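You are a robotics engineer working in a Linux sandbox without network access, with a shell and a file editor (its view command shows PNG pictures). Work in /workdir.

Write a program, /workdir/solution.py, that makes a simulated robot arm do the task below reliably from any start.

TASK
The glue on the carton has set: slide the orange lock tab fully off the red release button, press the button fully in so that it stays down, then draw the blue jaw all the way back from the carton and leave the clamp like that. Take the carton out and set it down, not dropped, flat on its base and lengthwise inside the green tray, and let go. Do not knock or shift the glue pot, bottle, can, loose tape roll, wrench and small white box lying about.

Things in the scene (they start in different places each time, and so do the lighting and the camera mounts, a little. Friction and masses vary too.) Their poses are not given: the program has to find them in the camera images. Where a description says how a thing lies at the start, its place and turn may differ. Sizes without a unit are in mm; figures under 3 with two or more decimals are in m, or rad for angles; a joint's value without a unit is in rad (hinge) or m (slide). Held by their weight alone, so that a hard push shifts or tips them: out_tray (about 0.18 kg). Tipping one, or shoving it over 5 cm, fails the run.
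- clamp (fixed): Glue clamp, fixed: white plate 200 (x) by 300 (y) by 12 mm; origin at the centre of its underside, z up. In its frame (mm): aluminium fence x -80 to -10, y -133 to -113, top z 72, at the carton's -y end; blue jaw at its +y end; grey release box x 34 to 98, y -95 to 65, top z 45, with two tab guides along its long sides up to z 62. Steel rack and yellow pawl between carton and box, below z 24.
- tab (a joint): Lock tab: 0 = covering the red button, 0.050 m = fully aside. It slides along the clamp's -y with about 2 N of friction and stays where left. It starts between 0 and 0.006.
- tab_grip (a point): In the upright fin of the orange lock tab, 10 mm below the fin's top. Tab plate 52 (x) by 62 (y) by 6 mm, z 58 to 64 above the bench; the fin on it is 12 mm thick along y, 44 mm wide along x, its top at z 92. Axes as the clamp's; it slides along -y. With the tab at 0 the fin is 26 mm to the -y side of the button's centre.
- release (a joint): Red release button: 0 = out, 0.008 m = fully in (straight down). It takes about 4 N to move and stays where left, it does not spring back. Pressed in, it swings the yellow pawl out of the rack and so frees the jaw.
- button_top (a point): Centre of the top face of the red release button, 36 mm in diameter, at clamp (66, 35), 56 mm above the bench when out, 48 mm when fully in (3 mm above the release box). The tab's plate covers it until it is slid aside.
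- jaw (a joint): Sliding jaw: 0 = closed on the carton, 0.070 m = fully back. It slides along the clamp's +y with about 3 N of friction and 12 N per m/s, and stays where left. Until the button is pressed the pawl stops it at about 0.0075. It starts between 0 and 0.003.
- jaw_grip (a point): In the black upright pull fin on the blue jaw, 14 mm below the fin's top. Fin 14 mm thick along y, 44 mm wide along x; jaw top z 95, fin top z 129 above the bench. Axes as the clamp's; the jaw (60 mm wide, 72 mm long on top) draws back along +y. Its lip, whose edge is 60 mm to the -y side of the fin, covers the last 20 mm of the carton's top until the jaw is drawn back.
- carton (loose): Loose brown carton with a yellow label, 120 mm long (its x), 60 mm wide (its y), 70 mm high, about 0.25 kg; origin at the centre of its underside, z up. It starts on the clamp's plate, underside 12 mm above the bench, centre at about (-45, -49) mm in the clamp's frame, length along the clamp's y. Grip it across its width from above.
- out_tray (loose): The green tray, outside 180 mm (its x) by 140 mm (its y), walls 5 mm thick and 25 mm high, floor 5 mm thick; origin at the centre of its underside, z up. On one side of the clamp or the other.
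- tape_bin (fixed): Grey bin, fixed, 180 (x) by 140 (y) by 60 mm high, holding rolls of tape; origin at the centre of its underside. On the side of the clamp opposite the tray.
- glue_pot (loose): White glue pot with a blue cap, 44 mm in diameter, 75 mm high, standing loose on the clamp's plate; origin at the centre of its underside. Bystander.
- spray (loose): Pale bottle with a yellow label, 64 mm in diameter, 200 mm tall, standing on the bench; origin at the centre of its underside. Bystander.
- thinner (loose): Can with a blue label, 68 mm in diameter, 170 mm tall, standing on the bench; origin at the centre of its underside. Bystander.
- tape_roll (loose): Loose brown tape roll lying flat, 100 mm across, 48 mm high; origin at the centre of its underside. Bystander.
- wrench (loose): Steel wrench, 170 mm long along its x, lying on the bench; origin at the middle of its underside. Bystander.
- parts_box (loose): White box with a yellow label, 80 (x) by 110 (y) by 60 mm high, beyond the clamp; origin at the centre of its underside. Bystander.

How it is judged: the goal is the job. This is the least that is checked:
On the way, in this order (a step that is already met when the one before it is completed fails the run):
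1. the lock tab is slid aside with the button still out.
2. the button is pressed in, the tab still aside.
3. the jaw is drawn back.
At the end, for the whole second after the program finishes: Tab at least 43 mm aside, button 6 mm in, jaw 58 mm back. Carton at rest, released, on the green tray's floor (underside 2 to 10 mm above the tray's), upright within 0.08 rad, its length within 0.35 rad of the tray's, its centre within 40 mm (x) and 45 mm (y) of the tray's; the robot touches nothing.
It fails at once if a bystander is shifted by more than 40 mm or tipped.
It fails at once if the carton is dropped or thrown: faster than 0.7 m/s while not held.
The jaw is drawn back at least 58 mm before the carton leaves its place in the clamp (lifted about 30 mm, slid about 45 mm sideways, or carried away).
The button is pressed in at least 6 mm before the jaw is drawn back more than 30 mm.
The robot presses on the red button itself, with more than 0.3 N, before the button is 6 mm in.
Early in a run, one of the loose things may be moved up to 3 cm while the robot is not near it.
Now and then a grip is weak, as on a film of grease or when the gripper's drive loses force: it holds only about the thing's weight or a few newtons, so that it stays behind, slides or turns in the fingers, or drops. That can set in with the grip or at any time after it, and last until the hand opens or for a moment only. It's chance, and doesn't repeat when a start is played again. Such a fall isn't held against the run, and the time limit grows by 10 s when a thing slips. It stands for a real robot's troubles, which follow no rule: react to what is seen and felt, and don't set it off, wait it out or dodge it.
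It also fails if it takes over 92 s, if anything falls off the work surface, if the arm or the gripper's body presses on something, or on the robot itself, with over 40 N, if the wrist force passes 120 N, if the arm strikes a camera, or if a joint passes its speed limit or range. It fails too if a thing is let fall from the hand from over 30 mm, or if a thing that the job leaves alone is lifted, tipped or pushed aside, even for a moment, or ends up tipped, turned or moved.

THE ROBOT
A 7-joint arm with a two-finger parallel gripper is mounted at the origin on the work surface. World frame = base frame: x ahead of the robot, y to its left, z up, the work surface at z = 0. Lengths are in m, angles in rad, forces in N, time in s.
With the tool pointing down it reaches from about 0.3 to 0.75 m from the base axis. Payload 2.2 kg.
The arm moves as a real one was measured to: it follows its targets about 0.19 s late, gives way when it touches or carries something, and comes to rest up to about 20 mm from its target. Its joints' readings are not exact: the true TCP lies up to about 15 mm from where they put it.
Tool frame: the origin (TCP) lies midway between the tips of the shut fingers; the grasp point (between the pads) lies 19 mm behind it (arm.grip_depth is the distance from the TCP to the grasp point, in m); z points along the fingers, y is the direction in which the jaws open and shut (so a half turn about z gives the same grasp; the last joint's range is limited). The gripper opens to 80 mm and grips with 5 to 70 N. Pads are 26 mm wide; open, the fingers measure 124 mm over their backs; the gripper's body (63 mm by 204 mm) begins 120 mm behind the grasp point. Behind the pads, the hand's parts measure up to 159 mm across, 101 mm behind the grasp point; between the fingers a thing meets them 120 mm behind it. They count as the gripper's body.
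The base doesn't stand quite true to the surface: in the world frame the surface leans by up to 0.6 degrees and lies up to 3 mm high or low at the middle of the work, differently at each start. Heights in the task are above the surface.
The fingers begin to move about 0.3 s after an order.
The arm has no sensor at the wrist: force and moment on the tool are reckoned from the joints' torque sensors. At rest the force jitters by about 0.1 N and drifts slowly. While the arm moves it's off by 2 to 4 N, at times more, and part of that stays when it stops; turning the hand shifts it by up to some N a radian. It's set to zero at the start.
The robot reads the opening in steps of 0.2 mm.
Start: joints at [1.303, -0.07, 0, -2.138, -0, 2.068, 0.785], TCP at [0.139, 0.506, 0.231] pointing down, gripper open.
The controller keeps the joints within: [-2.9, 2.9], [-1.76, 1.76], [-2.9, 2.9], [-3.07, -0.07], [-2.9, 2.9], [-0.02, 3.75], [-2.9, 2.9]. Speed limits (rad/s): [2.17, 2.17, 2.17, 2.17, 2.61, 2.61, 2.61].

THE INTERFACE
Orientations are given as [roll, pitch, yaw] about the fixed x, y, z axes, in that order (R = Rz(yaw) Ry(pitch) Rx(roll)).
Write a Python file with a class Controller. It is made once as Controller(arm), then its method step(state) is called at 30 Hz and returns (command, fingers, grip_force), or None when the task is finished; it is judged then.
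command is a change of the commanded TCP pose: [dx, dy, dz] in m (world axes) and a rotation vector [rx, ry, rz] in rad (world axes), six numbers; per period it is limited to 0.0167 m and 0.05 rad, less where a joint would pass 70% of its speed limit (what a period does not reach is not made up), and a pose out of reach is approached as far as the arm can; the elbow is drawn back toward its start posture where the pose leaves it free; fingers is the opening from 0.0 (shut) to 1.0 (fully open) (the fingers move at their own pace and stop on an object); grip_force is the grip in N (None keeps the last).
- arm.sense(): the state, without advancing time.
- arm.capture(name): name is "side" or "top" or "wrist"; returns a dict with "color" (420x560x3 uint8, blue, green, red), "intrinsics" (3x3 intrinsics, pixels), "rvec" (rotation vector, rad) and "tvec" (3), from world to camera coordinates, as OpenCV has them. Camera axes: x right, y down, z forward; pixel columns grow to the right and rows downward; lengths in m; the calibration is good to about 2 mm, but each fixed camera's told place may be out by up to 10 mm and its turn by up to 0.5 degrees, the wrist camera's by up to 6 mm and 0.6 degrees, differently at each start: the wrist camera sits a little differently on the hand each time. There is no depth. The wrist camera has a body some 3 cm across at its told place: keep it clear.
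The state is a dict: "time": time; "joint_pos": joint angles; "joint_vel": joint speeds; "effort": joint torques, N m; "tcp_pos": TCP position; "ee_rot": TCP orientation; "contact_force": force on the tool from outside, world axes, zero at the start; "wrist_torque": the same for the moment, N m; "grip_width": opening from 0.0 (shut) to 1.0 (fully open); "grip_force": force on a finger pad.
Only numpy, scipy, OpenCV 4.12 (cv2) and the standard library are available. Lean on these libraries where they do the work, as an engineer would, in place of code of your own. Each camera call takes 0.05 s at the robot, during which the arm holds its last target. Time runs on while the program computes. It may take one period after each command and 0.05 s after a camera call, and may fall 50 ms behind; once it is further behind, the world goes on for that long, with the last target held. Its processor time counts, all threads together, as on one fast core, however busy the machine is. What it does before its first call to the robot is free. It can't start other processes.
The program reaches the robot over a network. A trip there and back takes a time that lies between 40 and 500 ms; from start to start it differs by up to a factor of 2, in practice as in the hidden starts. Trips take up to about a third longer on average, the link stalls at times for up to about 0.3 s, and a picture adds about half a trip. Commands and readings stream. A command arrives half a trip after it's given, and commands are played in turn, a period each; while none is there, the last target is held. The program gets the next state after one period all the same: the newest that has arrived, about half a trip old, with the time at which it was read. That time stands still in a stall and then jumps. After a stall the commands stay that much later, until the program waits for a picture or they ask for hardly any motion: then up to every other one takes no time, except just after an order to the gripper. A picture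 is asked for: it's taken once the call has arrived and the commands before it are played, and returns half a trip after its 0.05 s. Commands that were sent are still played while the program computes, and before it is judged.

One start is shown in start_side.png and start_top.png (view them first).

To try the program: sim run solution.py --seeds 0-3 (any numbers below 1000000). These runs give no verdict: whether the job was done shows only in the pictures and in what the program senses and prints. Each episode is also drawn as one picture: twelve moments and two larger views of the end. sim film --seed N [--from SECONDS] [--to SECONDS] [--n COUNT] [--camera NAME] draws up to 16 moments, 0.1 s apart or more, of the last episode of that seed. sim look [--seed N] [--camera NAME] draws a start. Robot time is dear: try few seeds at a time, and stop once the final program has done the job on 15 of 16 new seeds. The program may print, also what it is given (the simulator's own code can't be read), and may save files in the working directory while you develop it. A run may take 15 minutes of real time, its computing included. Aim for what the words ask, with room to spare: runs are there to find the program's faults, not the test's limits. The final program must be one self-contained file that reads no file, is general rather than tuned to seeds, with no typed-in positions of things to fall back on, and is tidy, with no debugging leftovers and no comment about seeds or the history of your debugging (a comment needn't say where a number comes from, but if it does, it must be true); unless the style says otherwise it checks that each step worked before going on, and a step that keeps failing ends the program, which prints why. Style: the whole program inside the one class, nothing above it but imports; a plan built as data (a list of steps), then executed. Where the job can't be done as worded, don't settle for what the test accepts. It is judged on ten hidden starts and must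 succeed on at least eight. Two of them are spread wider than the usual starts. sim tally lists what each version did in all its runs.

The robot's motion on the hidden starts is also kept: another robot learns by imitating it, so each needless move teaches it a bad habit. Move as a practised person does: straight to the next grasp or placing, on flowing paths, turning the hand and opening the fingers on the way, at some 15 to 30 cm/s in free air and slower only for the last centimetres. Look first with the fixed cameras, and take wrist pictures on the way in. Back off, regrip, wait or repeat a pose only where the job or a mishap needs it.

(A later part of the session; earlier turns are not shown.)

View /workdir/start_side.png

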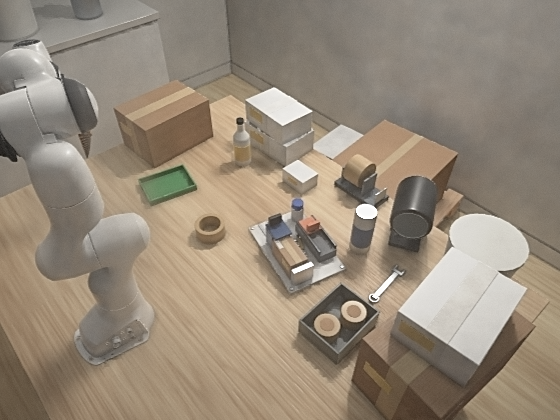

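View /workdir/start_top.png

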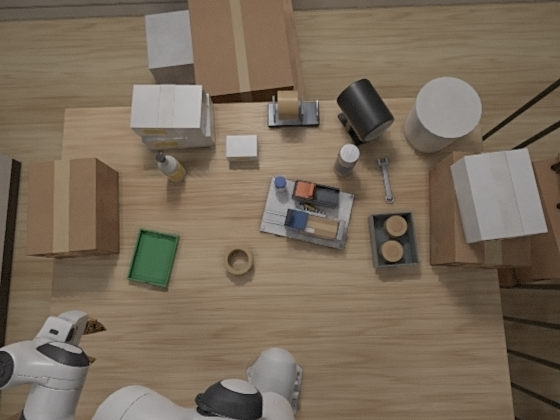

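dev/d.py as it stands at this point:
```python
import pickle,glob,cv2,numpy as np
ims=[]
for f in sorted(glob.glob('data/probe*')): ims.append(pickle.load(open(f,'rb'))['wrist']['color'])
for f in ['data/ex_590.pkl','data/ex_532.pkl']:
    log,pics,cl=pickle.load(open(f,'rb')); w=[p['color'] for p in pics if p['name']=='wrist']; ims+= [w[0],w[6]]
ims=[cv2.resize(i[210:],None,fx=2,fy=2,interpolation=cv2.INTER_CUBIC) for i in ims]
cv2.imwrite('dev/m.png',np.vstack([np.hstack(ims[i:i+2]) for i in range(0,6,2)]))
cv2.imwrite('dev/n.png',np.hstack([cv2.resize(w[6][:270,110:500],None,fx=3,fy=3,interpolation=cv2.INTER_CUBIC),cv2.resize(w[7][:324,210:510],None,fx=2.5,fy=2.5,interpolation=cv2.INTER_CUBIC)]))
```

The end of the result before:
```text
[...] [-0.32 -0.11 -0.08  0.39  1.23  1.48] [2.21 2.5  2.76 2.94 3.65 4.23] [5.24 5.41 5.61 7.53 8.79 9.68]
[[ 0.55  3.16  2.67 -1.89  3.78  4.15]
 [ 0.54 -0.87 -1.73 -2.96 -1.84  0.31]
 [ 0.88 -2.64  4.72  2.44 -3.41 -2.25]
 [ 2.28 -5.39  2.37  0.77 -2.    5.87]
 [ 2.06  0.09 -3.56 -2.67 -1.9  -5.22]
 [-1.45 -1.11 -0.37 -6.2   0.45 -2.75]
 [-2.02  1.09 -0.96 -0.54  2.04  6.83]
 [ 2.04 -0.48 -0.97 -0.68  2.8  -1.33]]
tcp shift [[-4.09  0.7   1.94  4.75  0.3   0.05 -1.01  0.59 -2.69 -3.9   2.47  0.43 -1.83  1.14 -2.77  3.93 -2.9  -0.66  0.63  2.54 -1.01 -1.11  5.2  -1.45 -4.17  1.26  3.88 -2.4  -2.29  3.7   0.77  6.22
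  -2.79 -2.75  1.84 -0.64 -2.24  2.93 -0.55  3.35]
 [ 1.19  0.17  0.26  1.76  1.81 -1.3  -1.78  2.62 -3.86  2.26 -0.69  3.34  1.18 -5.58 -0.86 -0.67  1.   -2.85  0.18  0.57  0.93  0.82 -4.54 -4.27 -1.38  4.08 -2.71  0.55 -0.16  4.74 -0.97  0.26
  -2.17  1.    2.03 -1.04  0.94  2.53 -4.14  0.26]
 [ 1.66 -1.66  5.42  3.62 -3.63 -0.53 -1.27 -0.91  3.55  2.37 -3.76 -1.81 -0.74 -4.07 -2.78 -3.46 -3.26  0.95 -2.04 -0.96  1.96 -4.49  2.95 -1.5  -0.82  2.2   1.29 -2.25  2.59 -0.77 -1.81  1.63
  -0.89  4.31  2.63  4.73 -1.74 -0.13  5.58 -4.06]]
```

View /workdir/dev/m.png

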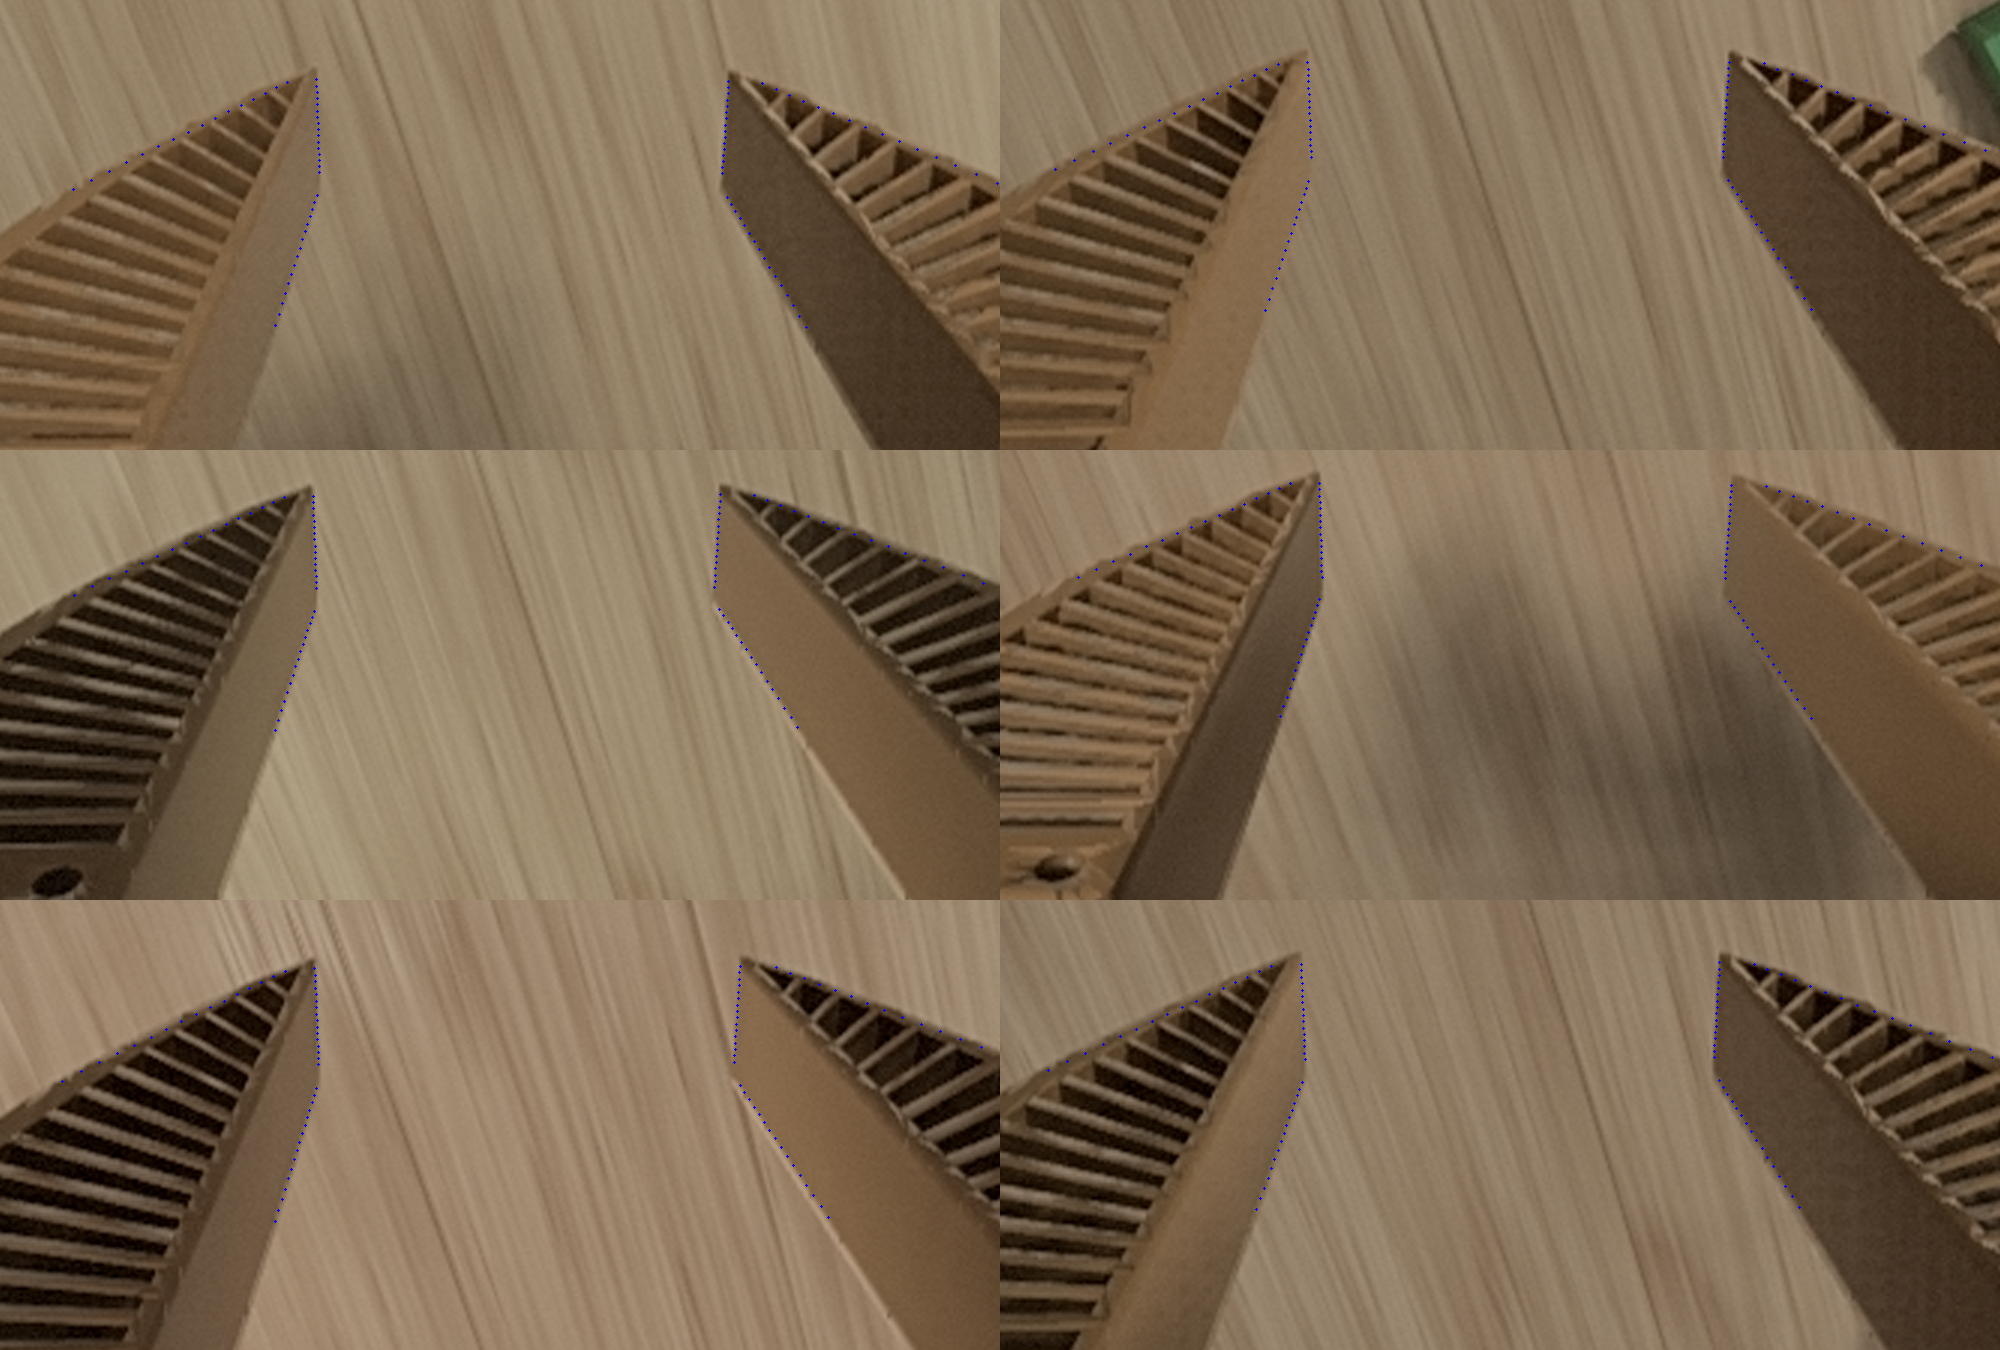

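```bash
cd /workdir; cat > solution.py <<'E'
from collections import deque
from itertools import product
from types import SimpleNamespace

import cv2
import numpy as np
from scipy.ndimage import map_coordinates, maximum_filter
from scipy.optimize import least_squares
from scipy.spatial.transform import Rotation


class Controller:
    """Unlocks the glue clamp and sets its carton down in the tray.

    Things are modelled as coloured boxes and fitted to the pictures. The shut
    fingertips work the tab, the button and the jaw, each to its end stop.
    Poses of things are 4x4 matrices; poses of the hand are
    [x, y, z, roll, pitch, yaw]. Shapes and places on a thing are in mm.
    """

    DT = 1 / 30
    FAST, MEDIUM, SLOW = 0.28, 0.16, 0.06   # m/s
    TURN_RATE = 1.2                         # rad/s
    LEAN = 0.22         # rad: keeps the hand's far end clear of tall things beyond the clamp
    GRIP_FORCE = 40.0
    GRIP_HEIGHT = 33    # mm from the carton's underside to the fingertips
    TRIES = 4

    # Blue, green, red.
    COLOURS = dict(bench=(105, 135, 160), white=(150, 158, 162), grey=(66, 66, 66),
                   black=(50, 52, 52), steel=(118, 120, 120), orange=(75, 105, 180),
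                   red=(50, 50, 165), blue=(115, 82, 62), brown=(90, 115, 148),
                   tape=(105, 138, 158), green=(65, 110, 55))
    # x from, x to, y from, y to, z from, z to, colour, the slide that carries the box.
    SHAPES = dict(
        clamp=[(-100, 100, -150, 150, 0, 12, "white", None),
               (-80, -10, -133, -113, 12, 72, "steel", None),
               (34, 98, -95, 65, 12, 45, "grey", None),
               (34, 40, -90, 60, 45, 62, "grey", None),
               (92, 98, -90, 60, 45, 62, "grey", None),
               (40, 92, -1, 61, 58, 64, "orange", "tab"),
               (44, 88, 3, 15, 64, 92, "orange", "tab"),
               (-70, -20, 13, 63, 12, 86, "blue", "jaw"),
               (-75, -15, -9, 63, 86, 95, "blue", "jaw"),
               (-67, -23, 44, 58, 95, 129, "black", "jaw")],
        carton=[(-60, 60, -30, 30, 0, 70, "brown", None),
                (-60, 60, -11, 11, 69, 70.2, "tape", None)],
        tray=[(-90, 90, -70, 70, 0, 5, "green", None),
              (-90, 90, -70, -65, 5, 25, "green", None),
              (-90, 90, 65, 70, 5, 25, "green", None),
              (-90, -85, -70, 70, 5, 25, "green", None),
              (85, 90, -70, 70, 5, 25, "green", None)])
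    SLIDE_AXES = dict(tab=(0, -1, 0), jaw=(0, 1, 0))
    # The finger on the tool's +y side, y counted from its pad: the outline that the
    # wrist camera sees (back, tip, far edge of the pad), and corners that enclose it.
    FINGER_OUTLINE = [((11.5, 30.5, -60), (12.2, 1.8, -2)),
                      ((12.2, 0.3, -2), (-12.2, 0.3, -2)),
                      ((-12.2, 0.3, -2), (-11.5, 0, -60))]
    FINGER_HULL = [(x, y, z) for x in (-15, 15)
                   for y, z in ((-3, 2), (5, 2), (37, -60), (44, -125), (-3, -150), (44, -150))]

    def __init__(self, arm):
        self.arm = arm
        self.plan = [
            dict(name="find the clamp and the tray", do=self.survey),
            dict(name="reach over the clamp", do=self.reach_clamp),
            dict(name="slide the tab aside", do=self.slide_tab),
            dict(name="press the button", do=self.press_button),
            dict(name="draw the jaw back", do=self.draw_jaw, redo_from="press the button"),
            dict(name="grip the carton", do=self.grip_carton),
            dict(name="carry the carton", do=self.carry_carton, redo_from="grip the carton"),
            dict(name="set the carton down", do=self.set_down, redo_from="grip the carton"),
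        ]
        self.pose = {}
        self.slide = dict(tab=0.003, jaw=0.0015)
        self.fingers = 1.0
        self.state = None
        self.script = self.execute()

    # ------------------------------------------------------------------ execution

    def step(self, state):
        if self.state is None:
            self.start_motion(state)
        self.state = state
        command = next(self.script, None)
        return None if command is None else (command, self.fingers, self.GRIP_FORCE)

    def execute(self):
        """Runs the plan. A step yields commands and returns what went wrong, if anything."""
        names = [step["name"] for step in self.plan]
        failures = dict.fromkeys(names, 0)
        index = 0
        while index < len(self.plan):
            step = self.plan[index]
            fault = yield from step["do"]()
            if fault is None:
                index += 1
                continue
            failures[step["name"]] += 1
            print(f"{self.state['time']:.1f} s: could not {step['name']}: {fault}")
            if failures[step["name"]] == self.TRIES:
                print(f"Giving up: '{step['name']}' failed {self.TRIES} times.")
                return
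            index = names.index(step.get("redo_from", step["name"]))
        print(f"{self.state['time']:.1f} s: the clamp is open and the carton is in the tray.")

    # ---------------------------------------------------------------------- steps

    def survey(self):
        yield self.tick()
        self.camera_fix = dict(top=np.eye(4), side=np.eye(4))
        if not self.calibrate_wrist():
            return "the wrist camera does not show the fingertips"
        top = self.look("top")
        for name, redness in (("clamp", 1), ("tray", -1)):
            self.search(name, top, self.colour_peaks(name, top, redness))
            if name == "clamp":
                self.pose["carton"] = self.pose["clamp"] @ self.planar(-0.045, -0.049, np.pi / 2, 0.012)
            if self.fit(name, top, height=0.001, tilt=0.002) < 0.4:
                return f"the top camera does not show the {name}"

    def reach_clamp(self):
        self.fingers = 1.0
        yield from self.travel([self.at_clamp(20, 100, 205, lean=0.5)], self.FAST)
        yield from self.travel([self.at_clamp(35, 80, 180, lean=0.7)], self.MEDIUM)
        view = self.look("wrist")
        before = self.pose["clamp"]
        self.search("clamp", view, self.nearby(before, 0.042, 0.006))
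        if self.fit("clamp", view, height=0.015, tilt=0.02) < 0.4:
            self.pose["clamp"] = before
            return "the wrist camera does not show the clamp"
        # From here on the top camera is read in the arm's own, slightly untrue, frame.
        correction = self.planar_part(self.pose["clamp"]) @ np.linalg.inv(self.planar_part(before))
        self.camera_fix["top"] = np.linalg.inv(correction)
        self.pose["tray"] = correction @ self.pose["tray"]
        self.pose["carton"] = self.pose["clamp"] @ np.linalg.inv(before) @ self.pose["carton"]

    def slide_tab(self):
        self.fingers = 0.0
        yield from self.travel([self.at_clamp(66, 48, 115, lean=1)], self.MEDIUM)
        yield from self.travel([self.at_clamp(66, 46, 77, lean=1)], 0.1)
        yield from self.hold(1.0, until=lambda: self.state["grip_width"] < 0.4)
        reached = yield from self.push(self.at_clamp(66, -22, 77, lean=1), 0.08, force=8)
        self.slide["tab"] = np.clip(0.028 - reached[1], 0, 0.05)
        self.refit_clamp(self.look("wrist"))
        if self.slide["tab"] < 0.046:
            return f"it is only {self.slide['tab'] * 1000:.0f} mm aside"

    def press_button(self):
        if self.where("clamp")[0] < 0.03:
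            yield from self.travel([self.at_clamp(-45, 18, 115), self.at_clamp(40, 30, 115, lean=1)],
                                   self.MEDIUM)
        yield from self.travel([self.at_clamp(66, 37, 79, lean=1)], 0.12)
        reached = yield from self.push(self.at_clamp(66, 37, 48, lean=1), 0.05, force=10)
        if reached[2] > 0.052:
            return f"the fingertips stopped {reached[2] * 1000 - 48:.0f} mm short"

    def draw_jaw(self):
        yield from self.travel([self.at_clamp(64, 33, 85, lean=1), self.at_clamp(15, 16, 118, lean=0.5),
                                self.at_clamp(-45, 14, 112)], self.MEDIUM)
        reached = yield from self.push(self.at_clamp(-45, 101, 110), 0.09, force=10)
        self.slide["jaw"] = np.clip(reached[1] - 0.031, 0, 0.07)
        if self.slide["jaw"] < 0.064:
            return f"it stopped {self.slide['jaw'] * 1000:.0f} mm back"

    def grip_carton(self):
        self.fingers = 1.0
        yield from self.travel([self.over("carton", 115)], self.MEDIUM)
        yield from self.hold(1.0, until=lambda: self.state["grip_width"] > 0.9)
        view = self.look("wrist")
        self.refit_clamp(view)
        if self.fit("carton", view, height=0.002, tilt=0.005) < 0.3:
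            return "the wrist camera does not show it"
        yield from self.travel([self.over("carton", 90), self.over("carton", self.GRIP_HEIGHT)], 0.1)
        self.fingers = 0.0
        yield from self.hold(0.5)
        self.refit_tray(self.look("top"))
        yield from self.hold(1.5, until=lambda: self.state["grip_force"] > 0.5 * self.GRIP_FORCE)
        if self.lost():
            return "the fingers closed on nothing"
        self.in_hand = np.linalg.inv(self.hand()) @ self.pose["carton"]

    def carry_carton(self):
        start, end = self.goal.copy(), self.placing(70)
        lifted = start.copy()
        lifted[2] = end[2] + 0.085
        across = lifted + 0.7 * (end - lifted)
        across[2] = lifted[2]
        yield from self.travel([lifted], self.MEDIUM, until=self.lost)
        yield from self.travel([across, (across + end) / 2], self.FAST, until=self.lost)
        if self.lost():
            return "it slipped out of the fingers"
        view = self.look("wrist")
        self.pose["carton"] = view.hand @ self.in_hand
        self.refit_tray(view)

    def set_down(self):
        yield from self.travel([self.placing(60), self.placing(25)], self.MEDIUM, until=self.lost)
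        yield from self.push(self.placing(5), 0.05, force=5)
        self.pose["carton"] = self.hand() @ self.in_hand
        self.fingers = 1.0
        yield from self.hold(1.5, until=lambda: self.state["grip_width"] > 0.85)
        yield from self.travel([self.goal + (0, 0, 0.1, 0, 0, 0)], self.MEDIUM)
        yield from self.hold(0.5)
        view = self.look("wrist")
        self.refit_tray(view)
        self.fit("carton", view, height=0.002, tilt=0.005)

    # --------------------------------------------------------------------- places

    @staticmethod
    def matrix(rotation, position):
        pose = np.eye(4)
        pose[:3, :3], pose[:3, 3] = rotation.as_matrix(), position
        return pose

    @staticmethod
    def apply(pose, points):
        return points @ pose[:3, :3].T + pose[:3, 3]

    @staticmethod
    def heading(pose):
        return np.arctan2(pose[1, 0], pose[0, 0])

    def planar(self, x, y, yaw, z=0.0):
        return self.matrix(Rotation.from_euler("z", yaw), (x, y, z))

    def planar_part(self, pose):
        return self.planar(*pose[:2, 3], self.heading(pose), pose[2, 3])

    def hand(self):
        return self.matrix(Rotation.from_euler("xyz", self.state["ee_rot"]), self.state["tcp_pos"])

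    def where(self, name):
        """The fingertips' place in a thing's frame."""
        return self.apply(np.linalg.inv(self.pose[name]), self.state["tcp_pos"])

    def lost(self):
        return self.state["grip_width"] < 0.6

    def hand_yaw(self, position, yaw):
        """Of the two hand yaws along a line, the nearer one that the last joint allows."""
        options = yaw + np.pi * np.arange(-2, 3)
        last_joint = np.pi / 4 + np.arctan2(position[1], position[0]) - options
        options = options[np.abs(last_joint) < 2.6]
        return options[np.argmin(np.abs(options - self.goal[5]))]

    def at_clamp(self, x, y, z, lean=0.0):
        """Hand pose with the fingers' flat sides facing along the slides."""
        clamp = self.pose["clamp"]
        position = self.apply(clamp, np.array([x, y, z]) / 1000)
        return np.r_[position, np.pi - lean * self.LEAN, 0, self.heading(clamp) + np.pi / 2]

    def over(self, name, z):
        position = self.apply(self.pose[name], np.array([0, 0, z / 1000]))
        return np.r_[position, np.pi, 0, self.hand_yaw(position, self.heading(self.pose[name]))]

    def placing(self, z):
        """Hand pose that has the carton's underside z mm over the middle of the tray."""
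        pose = self.over("tray", z)
        pose[:3] -= Rotation.from_euler("xyz", pose[3:]).apply(self.in_hand[:3, 3])
        return pose

    # --------------------------------------------------------------------- motion

    def start_motion(self, state):
        self.goal = np.r_[state["tcp_pos"], np.pi, 0, state["ee_rot"][2]]
        self.window = np.hanning(15)[1:-1] / np.hanning(15).sum()
        self.goals = deque([self.goal] * len(self.window), maxlen=len(self.window))
        self.trail = deque([self.goal] * 14, maxlen=14)
        self.trim = np.zeros(6)
        self.sent = (state["tcp_pos"].copy(), Rotation.from_euler("xyz", state["ee_rot"]))
        self.pushing = None

    def tick(self):
        """One command: the smoothed goal, plus a trim that takes out the arm's sag and friction."""
        self.goals.append(self.goal)
        target = self.window @ np.array(self.goals)
        self.trail.append(target)

        # The arm runs late, so it is compared with the nearest pose of the recent path.
        trail = np.array(self.trail)
        trail = np.linspace(trail[:-1], trail[1:], 6).reshape(-1, 6)
        turns = Rotation.from_euler("xyz", trail[:, 3:]) * Rotation.from_euler("xyz", self.state["ee_rot"]).inv()
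        errors = np.c_[trail[:, :3] - self.state["tcp_pos"], turns.as_rotvec()]
        error = errors[np.argmin(np.linalg.norm(errors * (1, 1, 1, 0.1, 0.1, 0.1), axis=1))]
        if self.pushing is not None:
            error = np.r_[error[:3] - self.pushing * (error[:3] @ self.pushing), 0, 0, 0]
        limit = np.repeat([0.025, 0.08], 3)
        self.trim = np.clip(self.trim + 2.0 * self.DT * np.clip(error, -limit / 2, limit / 2), -limit, limit)

        position, rotation = self.sent
        shift = target[:3] + self.trim[:3] - position
        turn = (Rotation.from_rotvec(self.trim[3:]) * Rotation.from_euler("xyz", target[3:])
                * rotation.inv()).as_rotvec()
        shift /= max(1, np.linalg.norm(shift) / 0.016)
        turn /= max(1, np.linalg.norm(turn) / 0.048)
        self.sent = (position + shift, Rotation.from_rotvec(turn) * rotation)
        return np.r_[shift, turn]

    def travel(self, poses, speed, until=lambda: False):
        """Leads the goal through the poses. It does not wait for the arm, so moves flow together."""
        for pose in poses:
            way = pose - self.goal
            duration = max(np.linalg.norm(way[:3]) / speed, np.linalg.norm(way[3:]) / self.TURN_RATE)
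            for goal in np.linspace(self.goal, pose, max(1, round(duration / self.DT)) + 1)[1:]:
                if until():
                    return
                self.goal = goal
                yield self.tick()

    def hold(self, duration, until=lambda: False):
        for _ in range(round(duration / self.DT)):
            if until():
                return
            yield self.tick()

    def push(self, stop, speed, force):
        """Moves to an end stop and on until it resists; returns the place reached on the clamp."""
        direction = (stop - self.goal)[:3] / np.linalg.norm((stop - self.goal)[:3])
        baseline = self.state["contact_force"]

        def resisted():
            return (baseline - self.state["contact_force"]) @ direction > force

        self.pushing = direction
        yield from self.travel([stop], speed, until=resisted)
        yield from self.travel([stop + np.r_[0.03 * direction, 0, 0, 0]], 0.025, until=resisted)
        yield from self.hold(0.5, until=resisted)
        self.pushing = None
        self.goal = self.trail[-1]
        self.goals.extend([self.goal] * len(self.window))
        return self.where("clamp")

    # --------------------------------------------------------------------- vision

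    @staticmethod
    def features(bgr):
        """Brightness, redness and blueness as logarithms: shade hardly changes the last two."""
        blue, green, red = np.moveaxis(np.log(np.asarray(bgr, np.float32) + 12), -1, 0)
        return np.stack([0.4 * green, red - green, blue - green], axis=-1)

    @staticmethod
    def project(view, points):
        pixels = (points @ view.extrinsics[:3, :3].T + view.extrinsics[:3, 3]) @ view.intrinsics.T
        return pixels[..., :2] / pixels[..., 2:]

    @staticmethod
    def sample(image, pixels):
        pixels = pixels.astype(np.float32)
        return cv2.remap(image, pixels[..., 0], pixels[..., 1], cv2.INTER_LINEAR)

    def capture(self, camera):
        picture = self.arm.capture(camera)
        return SimpleNamespace(
            image=self.features(cv2.GaussianBlur(picture["color"], (0, 0), 0.7)),
            clear=np.ones(picture["color"].shape[:2], np.uint8),
            intrinsics=np.asarray(picture["intrinsics"]),
            extrinsics=self.matrix(Rotation.from_rotvec(np.ravel(picture["rvec"])), np.ravel(picture["tvec"])))

    def look(self, camera):
        """A picture with a corrected camera pose and with the fingers masked out."""
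        view = self.capture(camera)
        if camera != "wrist":
            view.extrinsics = view.extrinsics @ self.camera_fix[camera]
            return view
        view.hand = np.linalg.inv(view.extrinsics) @ self.told_mount
        view.extrinsics = self.mount @ np.linalg.inv(view.hand)
        self.state = self.arm.sense()
        for side in (-1, 1):
            hull = self.apply(view.hand, self.on_finger(self.FINGER_HULL, side))
            cv2.fillConvexPoly(view.clear, cv2.convexHull(self.project(view, hull).astype(np.int32)), 0)
        return view

    def on_finger(self, points, side):
        return (np.array(points) + (0, 40 * self.state["grip_width"], 0)) * (1, side, 1) / 1000

    def calibrate_wrist(self):
        """Finds how the wrist camera really sits on the hand from the outline of the fingers."""
        view = self.capture("wrist")
        self.told_mount = view.extrinsics = view.extrinsics @ self.hand()
        view.image = np.clip(view.image[..., 1] - view.image[..., 2], 0.3, 0.6)[..., None].repeat(3, -1)
        points, tangents = [], []
        for side, edge in product((-1, 1), self.FINGER_OUTLINE):
            start, end = self.on_finger(edge, side)
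            points.append(np.linspace(start, end, 20)[2:-2])
            tangents.append(np.tile((start - end) * side, (16, 1)))
        points, tangents = np.vstack(points), np.vstack(tangents)
        contrast = np.tile([1.0, 0, 0], (len(points), 1))

        def moved(x):
            return self.matrix(Rotation.from_rotvec(x[3:]), x[:3]) @ self.told_mount

        def place(x):
            return self.apply(np.linalg.inv(self.told_mount) @ moved(x), points)

        normals = self.edge_normals(view, points, tangents)
        x, share = self.align(view, place, normals, contrast, np.repeat([0.003, 0.004], 3), (18, 8, 3))
        self.mount = moved(x)
        return share > 0.5

    def boxes(self, name):
        """A thing's boxes as they now lie: low corners, high corners, colours."""
        shapes = self.SHAPES[name]
        bounds = np.array([shape[:6] for shape in shapes]).reshape(-1, 3, 2) / 1000
        shift = np.array([np.multiply(self.SLIDE_AXES[slide], self.slide[slide]) if slide else np.zeros(3)
                          for *_, slide in shapes])
        colours = self.features([self.COLOURS[shape[6]] for shape in shapes])
        return bounds[..., 0] + shift, bounds[..., 1] + shift, colours

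    def cast(self, view, pixels):
        """Depth and colour that the modelled scene has at the pixels."""
        rays = np.c_[pixels, np.ones(len(pixels))] @ np.linalg.inv(view.intrinsics).T
        depth = np.full(len(pixels), np.inf)
        colour = np.tile(self.features(self.COLOURS["bench"]), (len(pixels), 1))
        for name, pose in self.pose.items():
            camera = np.linalg.inv(view.extrinsics @ pose)
            slopes = 1 / (camera[:3, :3] @ rays.T + 1e-12)
            for low, high, shade in zip(*self.boxes(name)):
                a, b = (low - camera[:3, 3])[:, None] * slopes, (high - camera[:3, 3])[:, None] * slopes
                near, far = np.minimum(a, b).max(0), np.maximum(a, b).min(0)
                hit = (near < far) & (near > 0) & (near < depth)
                depth[hit], colour[hit] = near[hit], shade
        return depth, colour

    def edge_normals(self, view, points, tangents):
        along = self.project(view, points + 1e-3 * tangents) - self.project(view, points)
        return along[:, ::-1] * (-1, 1) / np.linalg.norm(along, axis=1, keepdims=True)

    def edges(self, name, view):
        """Points on a thing's visible colour edges, with their box, image normal and expected contrast."""
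        points, tangents, owners = [], [], []
        for owner, (low, high, _) in enumerate(zip(*self.boxes(name))):
            corners = np.array(list(product(*zip(low, high))))
            for i, axis in product(range(8), range(3)):
                count = int((high - low)[axis] / 0.006)
                if count and not i & (4 >> axis):
                    shares = (np.arange(count)[:, None] + 0.5) / count
                    points.append(corners[i] + shares * (corners[i | 4 >> axis] - corners[i]))
                    tangents += [self.pose[name][:3, axis]] * count
                    owners += [owner] * count
        points = np.vstack(points)
        world = self.apply(self.pose[name], points)
        pixels, normals = self.project(view, world), self.edge_normals(view, world, np.array(tangents))
        depth, colour = self.cast(view, np.vstack([pixels + 0.3 * normals, pixels - 0.3 * normals]))
        contrast = np.subtract(*np.split(colour, 2))
        size = np.linalg.norm(contrast, axis=1)
        visible = np.minimum(*np.split(depth, 2)) > self.apply(view.extrinsics, world)[:, 2] - 0.004
        keep = visible & (size > 0.02) & (self.sample(view.clear, pixels[None])[0] > 0)
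        return points[keep], np.array(owners)[keep], normals[keep], contrast[keep] / size[keep, None]

    def align(self, view, place, normals, contrast, sigma, reaches):
        """Moves the points place(x) onto the picture's edges; returns x and the share that agree."""
        x = np.zeros(len(sigma))
        for reach in reaches:
            offsets = np.arange(-reach - 1, reach + 1.1, 0.5)
            pixels = self.project(view, place(x * sigma))
            lines = pixels[:, None] + offsets[:, None] * normals[:, None]
            profile = np.einsum("nkc,nc->nk", self.sample(view.image, lines), contrast)
            clear = self.sample(view.clear, lines)
            rise = (profile[:, 4:] - profile[:, :-4]) * clear[:, 4:] * clear[:, :-4]
            best = np.argmax(rise * np.exp(-0.5 * (offsets[2:-2] / reach) ** 2), axis=1)
            found = pixels + offsets[2:-2][best, None] * normals
            weight = np.clip(rise[np.arange(len(best)), best] / 0.06, 0, 1)
            scale = max(0.7, reach / 4)

            def misses(x):
                return np.sum((self.project(view, place(x * sigma)) - found) * normals, axis=1)

            def residuals(x):
                miss = misses(x) / scale
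                return np.r_[weight * miss / (1 + miss ** 2) ** 0.25, 2 * x]

            x = least_squares(residuals, x, loss="cauchy", f_scale=2, max_nfev=5).x
        return x * sigma, np.mean((np.abs(misses(x)) < 1.2) & (weight > 0.4))

    def fit(self, name, view, height, tilt, passes=((8, 4), (3, 2))):
        """Refines a thing's pose, and the clamp's slides; returns the share of its edges that agree."""
        slides = list(self.slide) if name == "clamp" else []
        sigma = np.r_[0.01, 0.01, height, tilt, tilt, 0.05, [0.004] * len(slides)]
        for reaches in passes:
            points, owners, normals, contrast = self.edges(name, view)
            if len(points) < 15:
                return 0.0
            carried = np.array([shape[7] for shape in self.SHAPES[name]])[owners]
            axes = np.array([np.outer(carried == slide, self.SLIDE_AXES[slide]) for slide in slides])
            axes = axes.reshape(len(slides), len(points), 3)

            def moved(x):
                return self.pose[name] @ self.matrix(Rotation.from_rotvec(x[3:6]), x[:3])

            def place(x):
                return self.apply(moved(x), points + np.tensordot(x[6:], axes, 1))

            x, share = self.align(view, place, normals, contrast, sigma, reaches)
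            self.pose[name] = moved(x)
            for slide, change in zip(slides, x[6:]):
                self.slide[slide] += change
        return share

    def nearby(self, pose, reach, spacing):
        steps = np.arange(-reach, reach + spacing / 2, spacing)
        poses = np.tile(pose, (len(steps) ** 2, 1, 1))
        poses[:, :2, 3] += list(product(steps, steps))
        return poses

    def colour_peaks(self, name, view, redness):
        """Poses, at every turn, that put the tab or the tray on the reddest or greenest spots in reach."""
        anchor, blur = (np.array([0.066, 0.027, 0.07]), 3) if name == "clamp" else (np.zeros(3), 9)
        grid = np.stack(np.meshgrid(np.arange(0.2, 0.85, 0.004), np.arange(-0.65, 0.65, 0.004), anchor[2]), -1)[:, :, 0]
        strength = cv2.GaussianBlur(redness * self.sample(view.image, self.project(view, grid))[..., 1], (0, 0), blur)
        peaks = strength == maximum_filter(strength, 15)
        poses = []
        for spot in grid[peaks][np.argsort(-strength[peaks])[:4]]:
            for yaw in np.arange(-np.pi, np.pi, 0.08):
                pose = self.planar(0, 0, yaw)
                pose[:3, 3] = spot - self.apply(pose, anchor)
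                poses.append(self.nearby(pose, 0.006, 0.006))
        return np.concatenate(poses)

    def search(self, name, view, poses):
        """Takes the pose at which the picture's colours correlate best with the thing's, seen from above."""
        low, high, colours = self.boxes(name)
        spots = np.array(list(product(*[np.arange(low[:, k].min() - 0.022, high[:, k].max() + 0.028, 0.015)
                                        for k in (0, 1)])))
        tops = high[:, 2] * np.all((spots[:, None] > low[:, :2]) & (spots[:, None] < high[:, :2]), axis=2)
        points = np.c_[spots, tops.max(1)]
        expected = np.where(points[:, 2:] > 0, colours[tops.argmax(1)], self.features(self.COLOURS["bench"]))
        pixels = self.project(view, points @ poses[:, :3, :3].transpose(0, 2, 1) + poses[:, None, :3, 3])
        clear = self.sample(view.clear, pixels)[..., None].astype(np.float32)

        def centred(values):
            values = (values - (values * clear).sum(1, keepdims=True) / (clear.sum(1, keepdims=True) + 1e-6)) * clear
            return values / np.sqrt((values ** 2).sum((1, 2), keepdims=True) + 0.05)

        scores = (centred(self.sample(view.image, pixels)) * centred(expected[None])).sum((1, 2))
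        self.pose[name] = poses[np.argmax(scores)]
        return scores.max()

    def refit_clamp(self, view):
        before, slide = self.pose["clamp"], dict(self.slide)
        if self.fit("clamp", view, height=0.003, tilt=0.005) < 0.4:
            self.pose["clamp"], self.slide = before, slide

    def refit_tray(self, view):
        before = self.pose["tray"]
        self.search("tray", view, self.nearby(before, 0.042, 0.006))
        if self.fit("tray", view, height=0.002, tilt=0.004) < 0.6:
            self.pose["tray"] = before
E
cat > dev/off.py <<'E'
import sys,pickle,glob,cv2,time,numpy as np
sys.path.insert(0,'/workdir')
from solution import Controller
from scipy.spatial.transform import Rotation as R
np.set_printoptions(precision=1,suppress=True,linewidth=200)
class Arm:
    def capture(s,n): return s.pic[n]
    def sense(s): return s.st
def draw(c,view,img,names,k=2):
    im=cv2.resize(img,None,fx=k,fy=k,interpolation=cv2.INTER_CUBIC)
    for n in names:
        p=c.edges(n,view)[0]
        for q in c.project(view,c.apply(c.pose[n],p)): cv2.circle(im,tuple(((q+.5)*k-.5).round().astype(int)),1,dict(clamp=(0,255,255),carton=(255,0,255),tray=(0,0,255))[n],-1)
    return im
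def show(P): return np.r_[P[:3,3]*1000,R.from_matrix(P[:3,:3]).as_euler('xyz')*1000]
def run(g):
    try:
        while 1: next(g)
    except StopIteration as e: return e.value
E
cat > dev/h.py <<'E'
from off import *
out=[]
for f in ['data/ex_532.pkl','data/ex_590.pkl']:
    log,pics,cl=pickle.load(open(f,'rb')); a=Arm(); a.pic={p['name']:p for p in pics[:3]}; a.st=pics[0]['st']
    c=Controller(a); c.start_motion(a.st); c.state=a.st
    t=time.time(); print(run(c.survey()),time.time()-t, show(c.mount@np.linalg.inv(c.told_mount)))
    print(show(c.pose['clamp']),show(c.pose['tray']),c.slide); c0=dict(c.pose)
    out.append(draw(c,c.look('top'),a.pic['top']['color'],['clamp','tray'],4)[400:1240,400:1520])
    for i,p in enumerate([p for p in pics if p['name']=='wrist'][1:]):
        a.pic['wrist']=p; a.st=p['st']; c.pose=dict(c0); t=time.time(); v=c.look('wrist')
        s=c.search('clamp',v,c.nearby(c.pose['clamp'],.042,.006));t1=time.time(); c.pose['carton']=c.pose['clamp']@c.planar(-.045,-.049,np.pi/2,.012); q=c.fit('clamp',v,.015,.02); t2=time.time()
        q2=c.fit('carton',v,.002,.005)
        print('%.2f %.2f %.3f %.3f'%(s,q,t1-t,t2-t1),show(c.pose['clamp']),np.array(list(c.slide.values()))*1000,'%.2f'%q2,show(np.linalg.inv(c.pose['clamp'])@c.pose['carton']))
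        if i in(1,6): out.append(draw(c,v,p['color'],['clamp','carton']))
cv2.imwrite('dev/m.png',np.hstack([np.vstack(out[:3]),np.vstack(out[3:])]))
E
OMP_NUM_THREADS=1 python3 dev/h.py
```

View /workdir/dev/m.png

```text
None 5.692869663238525 [ 0.3 -0.4 -1.5 -0.3  0.   1.5]
[ 533.2  -30.5    0.1    0.    -0.3 -229.9] [408.8 338.   -0.1  -0.    0.  264.6] {'tab': np.float64(0.0029218234145090994), 'jaw': np.float64(0.0011963095685442804)}
0.57 0.86 0.029 0.076 [ 550.6  -26.8    4.3    1.1  -47.2 -196.4] [4.1 2.3] 0.82 [ -52.1  -53.9    9.8   46.6    1.7 1555.4]
0.58 0.87 0.034 0.074 [ 548.2  -30.6    2.8  -13.8  -44.4 -198.4] [5.  0.7] 0.86 [ -51.3  -51.7   11.7   43.6  -13.6 1558.6]
0.51 0.87 0.030 0.073 [ 544.4  -31.1    1.    -4.7  -31.1 -195.1] [3.3 2.5] 0.83 [ -50.7  -40.8   12.8   29.8   -4.  1548.9]
0.47 0.55 0.031 0.068 [ 538.6  -23.8    9.3   -3.9   43.7 -260.6] [5.5 2.5] 0.00 [ -47.1  -58.2    0.6  -44.1   -2.6 1601.5]
0.54 0.68 0.036 0.070 [ 540.8  -30.5    1.6  -15.1  -16.9 -203.6] [3.7 2.5] 0.00 [ -53.6  -49.5   10.6   16.9  -14.6 1544.5]
0.53 0.82 0.033 0.071 [ 546.4  -27.1    3.8    2.8  -46.4 -196.9] [3.6 2.8] 0.86 [ -49.7  -51.7   11.6   18.7    3.5 1561.8]
0.58 0.78 0.033 0.072 [ 542.9  -29.4    2.8   -9.2  -31.3 -195.8] [4.4 2.5] 0.84 [ -50.9  -50.1   14.    31.2   -8.7 1558.4]
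None 1.709951400756836 [ 0.9  3.3  2.  -0.6  1.4  4. ]
[ 589.8 -114.5    0.1   -0.2   -0.2 -809.8] [ 521.1  281.4   -0.1   -0.     0.  -201.7] {'tab': np.float64(0.00334662844723209), 'jaw': np.float64(0.0002915981011510155)}
0.56 0.85 0.037 0.092 [ 594.  -126.5    5.9    1.7  -25.9 -778.9] [1.8 2.5] 0.79 [ -52.1  -53.4    7.7   25.2    1.4 1586. ]
0.55 0.85 0.039 0.087 [ 590.  -129.8    3.5   -3.4  -27.7 -778.1] [1.9 3.1] 0.87 [ -53.9  -52.5   10.1   27.1   -3.5 1582.8]
0.52 0.80 0.050 0.123 [ 586.8 -127.2    2.    -4.7  -18.2 -781.6] [1.3 2. ] 0.60 [ -53.5  -49.3   10.7   17.8   -4.3 1558.5]
0.50 0.51 0.057 0.115 [ 584.1 -118.9    6.1   -7.9   33.  -828.4] [1.8 2. ] 0.95 [ -41.5  -58.1    4.1  -33.6   -6.7 1607.1]
0.57 0.50 0.035 0.089 [ 582.4 -122.1    1.1  -25.4   19.9 -807.6] [1.7 2. ] 0.00 [ -49.7  -51.4    8.7  -20.1  -25.2 1568.6]
0.54 0.84 0.054 0.100 [ 591.4 -125.1    4.7   12.4  -35.1 -772. ] [0.2 4.1] 0.88 [ -53.7  -52.9    8.5   32.8   12.3 1587.8]
0.58 0.90 0.035 0.103 [ 589.9 -124.7    5.1   11.6  -29.9 -772.8] [0.  3.9] 0.89 [ -52.   -52.1    9.2   29.5   11.7 1585.2]
```

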